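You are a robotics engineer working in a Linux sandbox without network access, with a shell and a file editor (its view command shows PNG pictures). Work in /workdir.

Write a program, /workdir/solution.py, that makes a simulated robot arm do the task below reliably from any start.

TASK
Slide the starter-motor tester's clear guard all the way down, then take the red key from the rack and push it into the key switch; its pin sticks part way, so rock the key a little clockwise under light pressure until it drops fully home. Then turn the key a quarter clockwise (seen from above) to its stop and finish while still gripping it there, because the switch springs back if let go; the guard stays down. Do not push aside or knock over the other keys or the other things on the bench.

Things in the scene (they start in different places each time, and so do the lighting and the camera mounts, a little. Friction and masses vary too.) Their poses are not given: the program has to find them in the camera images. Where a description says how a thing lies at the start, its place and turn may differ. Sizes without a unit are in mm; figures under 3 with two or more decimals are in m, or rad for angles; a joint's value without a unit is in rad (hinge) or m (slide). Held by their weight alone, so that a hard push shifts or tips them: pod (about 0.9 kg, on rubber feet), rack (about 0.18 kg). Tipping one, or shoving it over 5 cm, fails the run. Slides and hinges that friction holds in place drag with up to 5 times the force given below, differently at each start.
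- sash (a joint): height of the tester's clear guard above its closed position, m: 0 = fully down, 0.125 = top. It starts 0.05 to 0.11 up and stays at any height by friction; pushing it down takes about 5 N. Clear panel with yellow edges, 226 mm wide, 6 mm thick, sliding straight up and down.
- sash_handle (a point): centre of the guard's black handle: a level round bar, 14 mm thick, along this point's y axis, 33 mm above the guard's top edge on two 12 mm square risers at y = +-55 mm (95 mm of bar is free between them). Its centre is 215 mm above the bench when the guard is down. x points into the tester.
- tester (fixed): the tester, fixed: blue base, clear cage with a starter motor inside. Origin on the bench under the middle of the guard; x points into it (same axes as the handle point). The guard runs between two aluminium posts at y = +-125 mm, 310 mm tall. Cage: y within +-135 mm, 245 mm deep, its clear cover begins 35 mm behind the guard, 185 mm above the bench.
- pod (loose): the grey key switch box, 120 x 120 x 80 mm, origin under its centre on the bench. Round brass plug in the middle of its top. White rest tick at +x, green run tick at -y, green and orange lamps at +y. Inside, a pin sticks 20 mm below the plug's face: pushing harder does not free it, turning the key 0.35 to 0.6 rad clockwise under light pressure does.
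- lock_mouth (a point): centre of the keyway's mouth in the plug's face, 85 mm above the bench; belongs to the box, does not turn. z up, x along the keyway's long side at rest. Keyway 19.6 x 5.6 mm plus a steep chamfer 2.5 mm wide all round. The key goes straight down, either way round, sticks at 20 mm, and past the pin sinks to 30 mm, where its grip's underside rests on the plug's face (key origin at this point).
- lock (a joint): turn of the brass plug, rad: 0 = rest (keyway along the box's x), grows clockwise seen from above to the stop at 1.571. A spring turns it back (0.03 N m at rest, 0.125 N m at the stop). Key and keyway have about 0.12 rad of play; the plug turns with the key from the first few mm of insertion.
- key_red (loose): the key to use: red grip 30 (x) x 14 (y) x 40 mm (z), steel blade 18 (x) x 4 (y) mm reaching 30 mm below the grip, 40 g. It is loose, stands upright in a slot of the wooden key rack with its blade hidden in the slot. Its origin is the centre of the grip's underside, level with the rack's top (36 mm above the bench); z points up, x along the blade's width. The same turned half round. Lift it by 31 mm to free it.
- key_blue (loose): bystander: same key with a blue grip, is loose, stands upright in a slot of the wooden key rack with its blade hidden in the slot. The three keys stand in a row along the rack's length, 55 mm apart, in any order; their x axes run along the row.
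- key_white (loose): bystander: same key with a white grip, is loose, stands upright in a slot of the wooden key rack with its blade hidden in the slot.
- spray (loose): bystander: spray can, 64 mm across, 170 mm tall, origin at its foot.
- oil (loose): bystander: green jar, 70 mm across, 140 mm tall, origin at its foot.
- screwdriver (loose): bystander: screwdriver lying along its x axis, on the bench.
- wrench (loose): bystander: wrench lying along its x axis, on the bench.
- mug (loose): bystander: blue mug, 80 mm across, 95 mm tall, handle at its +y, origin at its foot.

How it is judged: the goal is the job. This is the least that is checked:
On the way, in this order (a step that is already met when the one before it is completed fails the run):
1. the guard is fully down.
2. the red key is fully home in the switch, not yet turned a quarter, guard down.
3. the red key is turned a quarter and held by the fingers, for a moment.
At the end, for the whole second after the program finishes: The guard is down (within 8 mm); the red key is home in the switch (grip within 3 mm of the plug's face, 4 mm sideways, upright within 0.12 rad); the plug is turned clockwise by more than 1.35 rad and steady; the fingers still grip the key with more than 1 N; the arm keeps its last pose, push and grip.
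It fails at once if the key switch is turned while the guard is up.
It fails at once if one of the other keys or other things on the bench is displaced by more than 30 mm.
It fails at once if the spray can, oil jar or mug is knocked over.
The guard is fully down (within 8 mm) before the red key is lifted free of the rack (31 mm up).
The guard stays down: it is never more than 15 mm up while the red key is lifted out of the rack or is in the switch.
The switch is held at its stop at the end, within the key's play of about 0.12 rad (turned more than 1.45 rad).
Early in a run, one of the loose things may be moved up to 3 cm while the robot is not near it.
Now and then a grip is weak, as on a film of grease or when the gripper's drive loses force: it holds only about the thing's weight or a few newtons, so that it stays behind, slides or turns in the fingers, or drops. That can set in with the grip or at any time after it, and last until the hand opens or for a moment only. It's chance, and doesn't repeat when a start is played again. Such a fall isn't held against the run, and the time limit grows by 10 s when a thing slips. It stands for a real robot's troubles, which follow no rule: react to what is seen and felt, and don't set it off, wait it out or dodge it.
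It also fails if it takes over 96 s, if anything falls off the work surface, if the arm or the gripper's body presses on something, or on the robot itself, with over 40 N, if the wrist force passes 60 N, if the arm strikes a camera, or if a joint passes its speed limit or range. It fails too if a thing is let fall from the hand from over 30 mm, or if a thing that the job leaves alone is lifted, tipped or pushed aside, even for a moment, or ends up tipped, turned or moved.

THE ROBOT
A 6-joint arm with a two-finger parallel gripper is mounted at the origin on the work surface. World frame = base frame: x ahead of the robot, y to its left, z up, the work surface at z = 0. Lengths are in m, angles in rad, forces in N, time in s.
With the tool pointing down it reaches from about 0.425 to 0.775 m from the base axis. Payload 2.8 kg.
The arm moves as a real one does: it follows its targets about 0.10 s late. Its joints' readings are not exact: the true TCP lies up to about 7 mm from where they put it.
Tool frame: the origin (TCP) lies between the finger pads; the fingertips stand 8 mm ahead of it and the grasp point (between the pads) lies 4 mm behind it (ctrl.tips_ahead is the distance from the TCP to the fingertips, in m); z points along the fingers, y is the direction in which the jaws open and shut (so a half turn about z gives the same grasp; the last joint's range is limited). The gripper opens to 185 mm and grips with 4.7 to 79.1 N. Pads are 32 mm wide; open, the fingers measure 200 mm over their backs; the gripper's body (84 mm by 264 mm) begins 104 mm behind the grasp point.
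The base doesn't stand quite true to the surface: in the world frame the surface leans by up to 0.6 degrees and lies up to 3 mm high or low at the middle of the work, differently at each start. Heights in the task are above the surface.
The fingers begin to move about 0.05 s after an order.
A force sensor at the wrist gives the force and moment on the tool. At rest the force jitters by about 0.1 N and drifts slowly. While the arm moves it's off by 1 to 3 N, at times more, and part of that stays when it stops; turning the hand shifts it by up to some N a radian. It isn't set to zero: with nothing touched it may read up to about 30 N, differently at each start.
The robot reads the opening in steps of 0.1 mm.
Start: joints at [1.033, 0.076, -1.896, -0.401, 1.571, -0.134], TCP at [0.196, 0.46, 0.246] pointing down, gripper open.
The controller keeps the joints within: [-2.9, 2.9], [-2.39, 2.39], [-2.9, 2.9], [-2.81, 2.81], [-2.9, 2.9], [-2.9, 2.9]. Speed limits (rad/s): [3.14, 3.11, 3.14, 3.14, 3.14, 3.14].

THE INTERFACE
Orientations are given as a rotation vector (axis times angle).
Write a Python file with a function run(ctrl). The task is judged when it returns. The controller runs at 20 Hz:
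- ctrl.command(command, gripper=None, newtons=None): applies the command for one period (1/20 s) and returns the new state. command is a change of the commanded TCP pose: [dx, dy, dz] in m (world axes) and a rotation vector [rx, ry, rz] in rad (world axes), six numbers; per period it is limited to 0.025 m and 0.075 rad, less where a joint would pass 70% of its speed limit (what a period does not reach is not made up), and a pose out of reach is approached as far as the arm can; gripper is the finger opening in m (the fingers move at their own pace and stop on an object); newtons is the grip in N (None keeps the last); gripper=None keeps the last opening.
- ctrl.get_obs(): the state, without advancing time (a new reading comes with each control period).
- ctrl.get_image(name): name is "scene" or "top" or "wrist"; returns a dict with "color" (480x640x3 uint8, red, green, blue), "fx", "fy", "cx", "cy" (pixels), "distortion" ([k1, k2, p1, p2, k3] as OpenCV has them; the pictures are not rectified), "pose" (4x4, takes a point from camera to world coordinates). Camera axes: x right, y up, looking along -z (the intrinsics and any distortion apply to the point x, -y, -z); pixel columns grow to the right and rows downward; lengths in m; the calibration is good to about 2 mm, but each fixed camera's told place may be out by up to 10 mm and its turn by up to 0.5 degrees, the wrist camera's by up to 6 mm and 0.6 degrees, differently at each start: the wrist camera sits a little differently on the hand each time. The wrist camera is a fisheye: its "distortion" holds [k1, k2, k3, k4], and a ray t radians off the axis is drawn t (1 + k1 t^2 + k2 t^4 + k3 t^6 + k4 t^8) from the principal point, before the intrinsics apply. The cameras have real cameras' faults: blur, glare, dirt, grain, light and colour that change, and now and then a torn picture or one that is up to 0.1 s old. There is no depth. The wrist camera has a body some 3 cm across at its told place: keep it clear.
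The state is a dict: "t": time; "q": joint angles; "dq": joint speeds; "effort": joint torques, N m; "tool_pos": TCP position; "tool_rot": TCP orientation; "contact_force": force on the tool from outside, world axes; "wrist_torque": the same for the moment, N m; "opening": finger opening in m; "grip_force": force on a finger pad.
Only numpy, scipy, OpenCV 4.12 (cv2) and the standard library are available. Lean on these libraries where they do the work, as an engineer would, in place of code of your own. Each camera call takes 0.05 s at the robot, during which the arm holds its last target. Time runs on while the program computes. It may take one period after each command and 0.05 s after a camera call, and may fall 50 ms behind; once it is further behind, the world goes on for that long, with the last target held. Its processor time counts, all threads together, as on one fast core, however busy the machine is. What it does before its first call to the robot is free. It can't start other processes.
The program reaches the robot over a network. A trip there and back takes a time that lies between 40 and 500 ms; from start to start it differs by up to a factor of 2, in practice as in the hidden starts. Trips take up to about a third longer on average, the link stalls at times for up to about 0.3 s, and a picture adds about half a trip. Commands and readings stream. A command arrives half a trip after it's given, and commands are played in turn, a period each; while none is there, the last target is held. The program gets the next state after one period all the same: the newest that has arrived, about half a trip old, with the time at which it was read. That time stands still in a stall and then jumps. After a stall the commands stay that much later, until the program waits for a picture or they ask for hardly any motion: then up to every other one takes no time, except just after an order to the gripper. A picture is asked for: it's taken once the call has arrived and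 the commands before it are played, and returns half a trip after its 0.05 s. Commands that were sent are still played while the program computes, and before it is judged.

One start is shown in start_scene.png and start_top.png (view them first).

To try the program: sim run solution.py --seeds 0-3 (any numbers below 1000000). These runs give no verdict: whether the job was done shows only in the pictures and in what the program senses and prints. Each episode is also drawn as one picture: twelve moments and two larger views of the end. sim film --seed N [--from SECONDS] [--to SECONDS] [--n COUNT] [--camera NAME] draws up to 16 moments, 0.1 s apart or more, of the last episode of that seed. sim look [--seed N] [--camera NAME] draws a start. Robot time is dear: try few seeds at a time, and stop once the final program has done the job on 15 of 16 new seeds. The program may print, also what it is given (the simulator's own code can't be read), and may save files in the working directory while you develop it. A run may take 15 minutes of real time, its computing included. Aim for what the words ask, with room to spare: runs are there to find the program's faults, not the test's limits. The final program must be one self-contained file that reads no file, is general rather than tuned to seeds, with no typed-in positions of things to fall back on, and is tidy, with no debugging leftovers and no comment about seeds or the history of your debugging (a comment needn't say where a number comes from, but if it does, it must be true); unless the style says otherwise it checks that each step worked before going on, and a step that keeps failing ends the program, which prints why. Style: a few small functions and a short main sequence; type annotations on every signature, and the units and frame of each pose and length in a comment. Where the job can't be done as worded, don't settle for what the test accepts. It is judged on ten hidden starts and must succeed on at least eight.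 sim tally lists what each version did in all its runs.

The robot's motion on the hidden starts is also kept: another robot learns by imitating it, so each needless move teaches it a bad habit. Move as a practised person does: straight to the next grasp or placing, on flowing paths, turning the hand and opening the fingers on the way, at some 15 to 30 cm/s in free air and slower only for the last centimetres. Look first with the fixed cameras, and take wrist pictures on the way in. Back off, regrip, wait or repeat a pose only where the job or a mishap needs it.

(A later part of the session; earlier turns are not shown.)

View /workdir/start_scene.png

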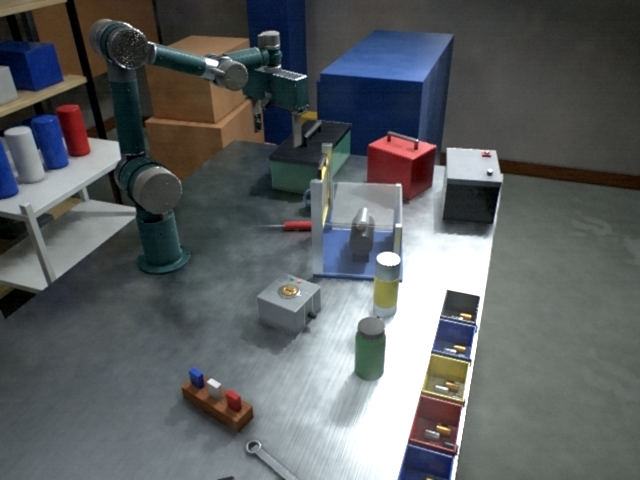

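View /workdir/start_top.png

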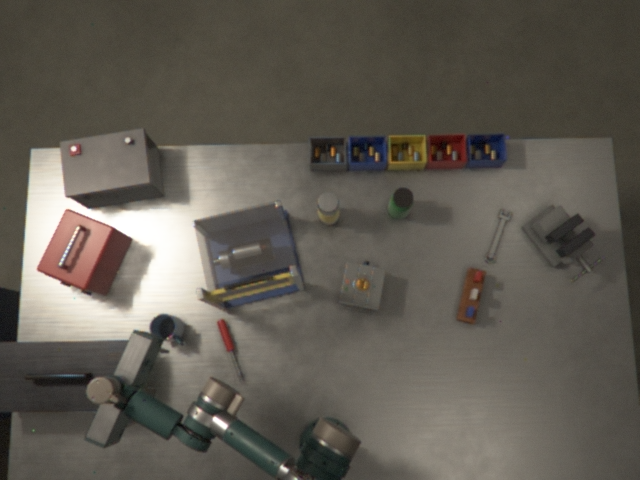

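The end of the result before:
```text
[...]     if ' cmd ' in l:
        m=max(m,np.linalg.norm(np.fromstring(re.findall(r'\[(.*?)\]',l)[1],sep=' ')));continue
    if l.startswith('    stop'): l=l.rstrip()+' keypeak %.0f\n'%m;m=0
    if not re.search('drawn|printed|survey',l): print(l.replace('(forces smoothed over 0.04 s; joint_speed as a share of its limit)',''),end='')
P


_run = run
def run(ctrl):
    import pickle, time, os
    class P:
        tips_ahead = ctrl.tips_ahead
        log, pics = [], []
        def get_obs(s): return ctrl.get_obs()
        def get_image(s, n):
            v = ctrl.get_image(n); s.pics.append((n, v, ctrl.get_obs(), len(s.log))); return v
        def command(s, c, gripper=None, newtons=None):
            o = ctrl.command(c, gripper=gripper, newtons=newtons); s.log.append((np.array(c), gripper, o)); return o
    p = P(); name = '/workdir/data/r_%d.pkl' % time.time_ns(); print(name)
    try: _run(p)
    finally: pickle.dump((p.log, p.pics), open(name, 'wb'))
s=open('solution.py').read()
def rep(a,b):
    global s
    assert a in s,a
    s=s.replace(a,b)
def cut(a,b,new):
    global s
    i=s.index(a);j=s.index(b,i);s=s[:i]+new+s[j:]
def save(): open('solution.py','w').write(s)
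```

```bash
cd /workdir && cat -n solution.py | sed -n 800,900p; sim tally | tail -30; sim --help | head -30
```

```text
   800	            self.depth = min(self.depth, lowest)
   801	            self.arm.step(pose(self.arm.trim) @ self.goal())
   802	            twists.append(self.arm.twist_about(self.lock[:3, 3]))
   803	            if self.reached()[1] > STOP_TURN - 0.02 and twists[-1] > np.median(twists[-12:]) + 0.06:
   804	                break
   805	        print("stop %.3f %.3f t %.1f" % (self.reached()[1], self.turn, self.arm.obs["t"]), self.arm.force, "%.3f" % (twists[-1] - np.median(twists[-12:])))  #D
   806	        self.arm.wait(0.3)
   807	        self.check_grip()
   808	        require(self.reached()[1] > STOP_TURN - 0.03, "the key does not turn to the stop")
   809	
   810	    def regrip(self) -> None:
   811	        """Let the switch back to rest and take the key afresh, where it stands in the keyway."""
   812	        turn, self.depth = self.turn, self.reached()[0]
   813	        for phase in np.linspace(0, np.pi, 1 + int(np.ceil(1.5 * turn / self.rate / PERIOD))):
   814	            self.turn = turn * (1 + np.cos(phase)) / 2
   815	            self.arm.step(pose(self.arm.trim) @ self.goal())
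   816	        release(self.arm, self.plan)
   817	        self.depth, self.grasp, self.slipped = BLADE if self.home else PIN_DEPTH, self.plan, False
   818	        self.arm.glide(self.goal(), speed=0.08)
   819	        self.arm.wait(0.3)
   820	        self.arm.tare()
   821	        self.grasp = attempt(lambda: grip(self.arm, raised(self.lock, BLADE - self.depth), self.plan))
   822	
   823	    def switch_on(self) -> None:
   824	        """Seat the entered key and turn it to the stop; after a slip, take it afresh and go on."""
   825	        for tries_left in (3, 2, 1, 0):
   826	            try:
   827	                floor = self.feel_floor(BLADE if self.home else PIN_DEPTH)
   828	                if not self.home:
   829	                    self.rock(floor)
   830	                self.home = True
   831	                return self.turn_to_stop()
   832	            except StepFailed as why:
   833	                require(tries_left > 0, str(why))
   834	                print(f"taking the key afresh: {why}")
   835	                self.regrip()
   836	
   837	
   838	DEBUG = True  #D
   839	
   840	
   841	def run(ctrl: Any) -> None:
   842	    np.set_printoptions(precision=4, suppress=True, linewidth=150)  #D
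   843	    arm = Arm(ctrl)
   844	    try:
   845	        bench = attempt(lambda: survey(arm))
   846	        bench = attempt(lambda: reach_guard(arm, bench))
   847	        attempt(lambda: push_guard(arm, bench.guard))
   848	        bench, plan = plan_grasp(arm, bench)
   849	        lock, grasp = attempt(lambda: fetch_key(arm, bench, plan))
   850	        keyway = Keyway(arm, lock, grasp, plan)
   851	        attempt(keyway.enter)
   852	        keyway.switch_on()
   853	        arm.look(0)  #D
   854	    except StepFailed as why:
   855	        print(f"giving up: {why}")
version 1, grab.py: 24 runs, on seeds 0-23; peak wrist force 0 N, highest fall 0 mm, largest shift of a thing to be left alone 0 mm
version 2, ex1.py: 3 runs, on seeds 0-1,6; peak wrist force 61 N, highest fall 0 mm, largest shift of a thing to be left alone 0 mm
version 3, ex1.py: 1 runs, on seeds 0; peak wrist force 43 N, highest fall 0 mm, largest shift of a thing to be left alone 0 mm
version 4, dev.py: 1 runs, on seeds 0; peak wrist force 34 N, highest fall 0 mm, largest shift of a thing to be left alone 4 mm
version 5, dev.py: 1 runs, on seeds 0; peak wrist force 32 N, highest fall 0 mm, largest shift of a thing to be left alone 4 mm
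version 6, dev.py: 4 runs, on seeds 1-3,6; peak wrist force 43 N, highest fall 0 mm, largest shift of a thing to be left alone 4 mm
version 7, dev.py: 8 runs, on seeds 4-5,7,9,11,13,15,23; peak wrist force 59 N, highest fall 0 mm, largest shift of a thing to be left alone 4 mm
version 8, dev.py: 6 runs, on seeds 4,8,10-12,14; peak wrist force 52 N, highest fall 0 mm, largest shift of a thing to be left alone 3 mm
version 9, dev.py: 8 runs, on seeds 10,16-22; peak wrist force 23 N, highest fall 0 mm, largest shift of a thing to be left alone 3 mm
version 10, dev.py: 8 runs, on seeds 10,18,30-35; peak wrist force 33 N, highest fall 5 mm, largest shift of a thing to be left alone 5 mm
version 11, ex2.py: 1 runs, on seeds 14; peak wrist force 20 N, highest fall 0 mm, largest shift of a thing to be left alone 0 mm
The program as it stands hasn't run.
usage: sim [-h] {run,look,film,tally} ...

positional arguments:
  {run,look,film,tally}

options:
  -h, --help            show this help message and exit
```

```bash
cd /workdir && cat t3.py; grep -v ' cmd ' o.log | head -150; ls data
```

```text
import sys
from geo import pickle,mont
from solution import *
np.set_printoptions(precision=4,suppress=True,linewidth=160)
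def draw(v,items,S=6,half=50,c=None):
    if c is None:c=v.project(np.mean([apply(f,p.corners).mean(0) for P,f in items for p in P],0))
    M=np.array([[S,0,half*S-S*c[0]],[0,S,half*S-S*c[1]]],float)
    im=cv2.warpAffine(v.image['color'][...,::-1].copy(),M,(int(2*half*S),)*2,flags=cv2.INTER_CUBIC)
    im=np.clip(im*float(min(4,250/max(np.percentile(im,95),1))),0,255).astype(np.uint8)
    for P,f in items:
      for p in P:
        for q in v.project(apply(f,v.rim(p,f,.003)[0]))@M[:,:2].T+M[:,2]: cv2.circle(im,(int(round(q[0])),int(round(q[1]))),1,(255,255,0),-1)
    return im
class Fake:
    def __init__(s,seed):
        s.log,s.pics=pickle.load(open(f'data/run{seed}.pkl','rb'));s.i=2
    def get_obs(s): return s.pics[s.i][2]
    def get_image(s,n): return s.pics[s.i][1]
def views(seed):
    f=Fake(seed);a=Arm(f)
    for f.i in range(2,len(f.pics)):
        if f.pics[f.i][0]=='wrist':
            v=a.look(0);yield v,a.tool,a.obs
if __name__=='__main__':
    V=list(views(0));g=grasp_with(False,0);K=[Part(apply(np.linalg.inv(g.tool),GRIP),'red')]
    lock=pose([0.4493,-0.0483,0.0868],.1835);rack=pose([0.4062,-0.33,0.0355],-.7978)
    ims=[draw(V[1][0],[(GUARD,pose([0.5639,0.3891,0.0663],-.3217))],S=2.5,half=120),draw(V[2][0],[(RACK,rack),([Part(GRIP,'red')],rack@SLOTS[2])],S=4,half=75),draw(V[2][0],[(pads(.04),V[2][1])])]
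    ims+=[draw(V[3][0],[(K,V[3][1])],S=10,half=30),draw(V[3][0],[(PLUG+MARKS+LID,lock)],S=4,half=75),draw(V[4][0],[(K,V[4][1]),(PLUG+MARKS,lock)])]
    cv2.imwrite('a.png',mont(ims,3))
seed 10: ran (24.87 s, 0.28 s of it while the program computed)
  peaks (forces smoothed over 0.04 s; joint_speed as a share of its limit): {'wrist_N': 32.89, 'joint_speed': 0.32}
  printed:
    survey 1.0 [0.653 0.262 0.08 ] -2.4492935982947064e-16 [ 0.6239 -0.2146  0.036 ] [2, 0] [ 0.5391 -0.0854  0.085 ] 0.25307274153917725
    guard 0.66 [0.6653 0.2533 0.0666] 0.003
    lock 0.89 [ 0.5356 -0.0897  0.0851] 0.267 dz 0.0001
    guard stop -0.0034 drag 8.4 t 8.3 [-5.6598  2.6987 11.8137]
    key 0.94 [ 0.6229 -0.2197  0.0355] 0.344 [-0.3864  0.0004  0.5493] [ 0.0552 -0.0005  0.    ]
    grip t 13.3 [ 0.0004 -0.0002 -0.0009]
    held [-0.      0.      0.0004] -0.000 held [0.     0.     0.0006] -0.011 contrast 0.72 gain 0.00
    lock 1.00 [ 0.5441 -0.1102  0.0846] 0.275 dz 0.0001
    pin 0.0184 t 18.3 [-1.1465  0.41    4.7946] [-0.0003 -0.0012  0.    ]
    seat 0.0283 turn 0.57 t 20.6 [-1.0768  3.4072  6.7884]
    stop 1.713 1.757 t 22.8 [-3.5326  1.5441 12.3626] 0.065
seed 18: ran (27.86 s, 0.29 s of it while the program computed)
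  peaks (forces smoothed over 0.04 s; joint_speed as a share of its limit): {'wrist_N': 27.29, 'joint_speed': 0.32}
  printed:
    survey 0.9954100734871549 [0.601 0.348 0.06 ] -0.12000000000000023 [ 0.479  -0.3884  0.036 ] [2, 0] [0.555  0.0149 0.085 ] 0.05672320068981523
    guard 0.84 [0.5999 0.3446 0.0585] -0.101
    lock 0.95 [0.5506 0.0339 0.0851] 0.048 dz 0.0001
    guard stop -0.0020 drag 8.3 t 7.7 [-4.624  -1.8643 12.4336]
    lock 1.00 [0.5531 0.0361 0.0852] 0.052 dz 0.0001
    clear [0.039 0.038 0.038 0.043 0.037 0.045 0.033 0.049 0.03  0.059 0.026 0.07 ]
    key 0.93 [ 0.4708 -0.3965  0.0333] -0.135 [-0.3383  0.0016  0.4553] [ 0.055  -0.0001  0.    ]
    grip t 14.7 [ 0.0003  0.0001 -0.0008]
    held [ 0.0007 -0.      0.0007] 0.000 held [-0.      0.      0.0043] -0.001 contrast 0.45 gain 0.13
    lock 1.00 [0.5534 0.036  0.0825] 0.058 dz 0.0002
    pin 0.0193 t 21.2 [-0.9493  0.0263  3.5679] [-0.0006 -0.0008  0.    ]
    seat 0.0292 turn 0.54 t 23.4 [0.1088 3.5721 5.4591]
    stop 1.719 1.760 t 25.8 [ 8.2625  0.651  11.0931] 0.066
seed 30: stopped at 26.36 s: the arm or the gripper's body pressed on something with over 40 N (26.36 s, 0.17 s of it while the program computed)
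  peaks (forces smoothed over 0.04 s; joint_speed as a share of its limit): {'wrist_N': 23.66, 'joint_speed': 0.49}
  printed:
    survey 0.9698575089141412 [0.51  0.206 0.06 ] -2.4492935982947064e-16 [ 0.4762 -0.3367  0.036 ] [2, 1] [ 0.4804 -0.0256  0.085 ] -0.2748893571891072
    guard 0.79 [0.5201 0.2083 0.0499] 0.027
    lock 0.38 [0.4888 0.0209 0.085 ] -2.844 dz -0.0000
    guard stop -0.0068 drag 8.8 t 8.1 [-4.7416 -1.6143 13.2028]
    lock 1.00 [ 0.5058 -0.0103  0.0849] -0.332 dz -0.0001
    clear [-0.038 -0.04  -0.015 -0.041 -0.004 -0.031  0.001 -0.017 -0.003 -0.005 -0.005  0.005]
    key 0.75 [ 0.4833 -0.3361  0.0341] -0.214 [ 0.0103 -0.3071  0.6414] [ 0.0552 -0.      0.    ]
    grip t 15.2 [ 0.001   0.0007 -0.0002]
    held [-0.0004  0.      0.0004] 0.000 held [-0.      0.     -0.0009] 0.022 contrast 0.82 gain 0.00
    lock 1.00 [ 0.5043 -0.0123  0.0832] -0.311 dz 0.0001
    pin 0.0219 t 22.1 [-0.5743  0.515   3.1865] [-0.0003 -0.0003  0.    ]
    seat 0.0322 turn 0.41 t 25.2 [-2.7072 -2.9456  5.4077]
seed 31: ran (27.89 s, 0.17 s of it while the program computed)
  peaks (forces smoothed over 0.04 s; joint_speed as a share of its limit): {'wrist_N': 21.39, 'joint_speed': 0.41}
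  printed:
    survey 1.0 [0.561 0.308 0.07 ] -2.4492935982947064e-16 [ 0.5547 -0.3114  0.036 ] [0, 2] [ 0.6701 -0.1475  0.085 ] -0.2879793265790649
    guard 0.87 [0.5435 0.3038 0.0813] -0.046
    lock 0.90 [ 0.6331 -0.1511  0.085 ] -0.265 dz 0.0000
    guard stop -0.0025 drag 8.3 t 7.2 [-3.9985 -2.2324 11.5557]
    key 1.00 [ 0.5333 -0.316   0.0316] 0.308 [ 0.3423 -0.0346 -0.4325] [-0.0549 -0.      0.    ]
    grip t 12.7 [ 0.0002 -0.     -0.0008]
    trying again: the key slipped in the fingers
    key 1.00 [ 0.5334 -0.3159  0.032 ] 0.310 [ 0.3403 -0.0345 -0.4537] [-0.0548 -0.0002  0.    ]
    grip t 16.4 [-0.0003 -0.     -0.001 ]
    held [ 0.0001 -0.      0.0001] -0.000 held [-0.      0.      0.0016] -0.005 contrast 0.48 gain 0.00
    lock 1.00 [ 0.636  -0.1446  0.0812] -0.278 dz 0.0001
    pin 0.0183 t 21.6 [-0.6416  0.514   3.9942] [-0.0007 -0.001   0.    ]
    seat 0.0281 turn 0.51 t 23.8 [-1.4526  2.4185  5.262 ]
    stop 1.701 1.732 t 25.9 [ 0.4349  2.7378 11.418 ] 0.066
seed 32: ran (26.84 s, 0.37 s of it while the program computed)
  peaks (forces smoothed over 0.04 s; joint_speed as a share of its limit): {'wrist_N': 24.38, 'joint_speed': 0.32}
  printed:
    survey 0.9649122807017544 [0.505 0.388 0.07 ] -0.3163495408493625 [ 0.4822 -0.345   0.036 ] [2, 0] [ 0.4651 -0.0757  0.085 ] 0.17016960206944698
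    guard 0.81 [0.5032 0.3696 0.0582] -0.245
    lock 0.88 [ 0.4589 -0.0962  0.0851] 0.118 dz 0.0001
    guard stop -0.0033 drag 8.2 t 8.2 [-3.6661 -2.4285 11.957 ]
    key 0.90 [ 0.4803 -0.3636  0.0348] 0.133 [-0.2818  0.0387  0.7626] [0.0559 0.0004 0.    ]
    grip t 14.0 [ 0.0003 -0.0001 -0.0009]
    held [ 0.0004 -0.      0.0004] -0.000 held [-0.     -0.      0.0018] 0.003 contrast 0.76 gain 0.02
    lock 1.00 [ 0.4883 -0.0882  0.0838] 0.133 dz 0.0001
    pin 0.0199 t 20.0 [-0.9044  0.1098  3.3508] [-0.0005 -0.0004  0.    ]
    seat 0.0298 turn 0.60 t 22.4 [-1.5292  5.7564  5.4497]
    stop 1.719 1.773 t 24.8 [ 0.4439  2.5102 -3.8698] -0.015
seed 33: ran (28.13 s, 0.23 s of it while the program computed)
  peaks (forces smoothed over 0.04 s; joint_speed as a share of its limit): {'wrist_N': 22.92, 'joint_speed': 0.32}
  printed:
    survey 0.9945287125849586 [0.556 0.266 0.08 ] 0.3926990816987237 [ 0.5512 -0.3368  0.036 ] [1, 0] [ 0.5057 -0.1309  0.085 ] 0.043633231299858265
    guard 0.73 [0.552  0.2756 0.0684] 0.312
    lock 0.99 [ 0.5038 -0.1104  0.085 ] 0.034 dz -0.0000
    guard stop -0.0064 drag 8.8 t 8.1 [-4.2391 -2.9636 12.2785]
    key 0.77 [ 0.5494 -0.3347  0.0333] -0.538 [-0.6104  0.6284  0.0012] [-0.0004 -0.0002  0.    ]
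    grip t 13.3 [ 0.0002 -0.0001 -0.0009]
    held [0.0006 0.     0.0006] 0.000 held [-0.     -0.      0.0091] -0.003 contrast 0.70 gain 0.61
    lock 1.00 [ 0.5064 -0.1133  0.0823] 0.024 dz -0.0000
    taking the key afresh: the grip on the key has failed
    grip t 21.1 [ 0.0002 -0.0004 -0.0002]
    pin 0.0201 t 22.0 [-2.1926  0.5235  4.496 ] [0. 0. 0.]
    seat 0.0300 turn 0.48 t 24.1 [-2.2003 -2.2911  5.4705]
    stop 1.704 1.735 t 26.2 [-6.6053 -5.5998 12.5835] 0.072
seed 34: ran (25.22 s, 0.23 s of it while the program computed)
  peaks (forces smoothed over 0.04 s; joint_speed as a share of its limit): {'wrist_N': 29.17, 'joint_speed': 0.32}
  printed:
    survey 0.9680341029899162 [0.441 0.291 0.07 ] -0.12000000000000023 [ 0.5496 -0.3802  0.036 ] [2, 0] [ 0.5337 -0.0857  0.085 ] 0.3228859116189514
    guard 0.81 [0.4472 0.2883 0.0495] -0.043
    lock 0.98 [ 0.5289 -0.0778  0.0849] 0.320 dz -0.0001
    guard stop -0.0059 drag 8.9 t 7.4 [-3.7342  0.3838 11.7314]
    key 0.92 [ 0.5475 -0.3714  0.0356] 0.085 [-0.5406  0.0118  0.6774] [ 0.0565 -0.      0.    ]
    grip t 12.9 [ 0.0007 -0.0007 -0.0009]
    held [0.0004 0.     0.0006] 0.000 held [-0.     -0.      0.0037] -0.010 contrast 0.73 gain 0.14
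    lock 0.97 [ 0.5135 -0.0678  0.0845] 0.315 dz -0.0001
    pin 0.0187 t 18.7 [-2.2734  3.8988  3.4392] [-0.0004  0.0002  0.    ]
    seat 0.0285 turn 0.45 t 21.0 [ 0.9613 -2.1846  4.6371]
    stop 1.714 1.749 t 23.3 [-6.3174 -3.5978 12.2551] 0.073
seed 35: ran (22.37 s, 0.39 s of it while the program computed)
  peaks (forces smoothed over 0.04 s; joint_speed as a share of its limit): {'wrist_N': 21.78, 'joint_speed': 0.46}
  printed:
    survey 0.665305967255884 [0.481 0.226 0.09 ] -0.12000000000000023 [ 0.6124 -0.3225  0.036 ] [1, 2] [ 0.4685 -0.0025  0.085 ] 0.3228859116189514
    guard 0.76 [0.4666 0.2295 0.098 ] -0.077
    lock 0.67 [ 0.478  -0.0108  0.0849] 0.292 dz -0.0001
    guard stop -0.0023 drag 9.0 t 7.3 [-4.2995 -2.1575 12.3752]
    lock 0.70 [ 0.4777 -0.0186  0.0849] 0.323 dz -0.0001
    clear [-0.036 -0.03  -0.042 -0.018 -0.023 -0.007 -0.016  0.009 -0.008  0.025 -0.018  0.041]
    key 0.54 [ 0.6138 -0.3297  0.0353] -0.450 [0.0002 0.5191 0.    ] [0.0001 0.0006 0.    ]
    grip t 14.2 [ 0.0004 -0.0002 -0.0008]
    held [-0.  0.  0.] -0.000 held [-0.0049 -0.      0.0083] 0.104 contrast 0.69 gain 0.54
    lock 0.33 [0.5235 0.0486 0.0843] 1.955 dz -0.0000
    trying again: the key switch is not where it was
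    held [-0.0002 -0.     -0.0002] -0.000 held [ 0.001   0.     -0.0009] -0.001 contrast 0.64 gain 0.01
    lock 0.14 [0.485  0.0518 0.0843] -0.755 dz 0.0000
    trying again: the key switch is not where it was
    held [0.0001 0.     0.0004] -0.000 held [ 0.0009  0.     -0.0019] 0.001 contrast 0.60 gain 0.04
    lock 0.37 [ 0.5063 -0.0497  0.0843] 2.155 dz -0.0000
    trying again: the key switch is not where it was
    held [-0.     -0.      0.0002] -0.000 held [ 0.0009  0.     -0.0022] 0.001 contrast 0.66 gain 0.03
    lock 0.17 [0.4975 0.0514 0.0843] -1.356 dz 0.0000
    trying again: the key switch is not where it was
    held [-0.0001  0.      0.0002] 0.000 held [ 0.0009  0.     -0.0025] 0.001 contrast 0.63 gain 0.02
    lock 0.31 [ 0.5064 -0.0495  0.0843] 2.138 dz 0.0000
    trying again: the key switch is not where it was
    held [-0.0001  0.      0.0002] -0.000 held [ 0.0009  0.     -0.0025] 0.001 contrast 0.66 gain 0.01
    lock 0.36 [ 0.5065 -0.052   0.0843] -1.560 dz 0.0000
    trying again: the key switch is not where it was
    held [-0.0001 -0.      0.0002] -0.000 held [ 0.0009  0.     -0.0025] 0.001 contrast 0.65 gain 0.03
    lock 0.38 [ 0.5065 -0.0505  0.0843] -1.530 dz -0.0000
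    trying again: the key switch is not where it was
    held [-0.     -0.      0.0003] -0.000 held [ 0.0009  0.     -0.0022] 0.001 contrast 0.67 gain 0.03
    lock 0.13 [0.4824 0.0521 0.0843] -0.743 dz 0.0000
    trying again: the key switch is not where it was
    held [-0.0001 -0.      0.0002] -0.000 held [ 0.0009  0.     -0.0023] 0.001 contrast 0.67 gain 0.02
    lock 0.27 [ 0.5281 -0.0405  0.0843] 1.236 dz 0.0000
    giving up: the key switch is not where it was
seed 10 drawn, picture: /workdir/pics/film_64_10.png
seed 18 drawn, picture: /workdir/pics/film_64_18.png
seed 30 drawn, picture: /workdir/pics/film_64_30.png
seed 31 drawn, picture: /workdir/pics/film_64_31.png
seed 32 drawn, picture: /workdir/pics/film_64_32.png
seed 33 drawn, picture: /workdir/pics/film_64_33.png
e0.pkl
run0.pkl
run1.pkl
run10.pkl
run11.pkl
run12.pkl
run13.pkl
run14.pkl
run15.pkl
run16.pkl
run17.pkl
run18.pkl
run19.pkl
run2.pkl
run20.pkl
run21.pkl
run22.pkl
run23.pkl
run3.pkl
run30.pkl
run31.pkl
run32.pkl
run33.pkl
run34.pkl
run35.pkl
run4.pkl
run5.pkl
run6.pkl
run7.pkl
run8.pkl
run9.pkl
s0.pkl
s1.pkl
s10.pkl
s11.pkl
s12.pkl
s13.pkl
s14.pkl
s15.pkl
s16.pkl
s17.pkl
s18.pkl
s19.pkl
s2.pkl
s20.pkl
s21.pkl
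s22.pkl
s23.pkl
s3.pkl
s4.pkl
s5.pkl
s6.pkl
s7.pkl
s8.pkl
s9.pkl
```

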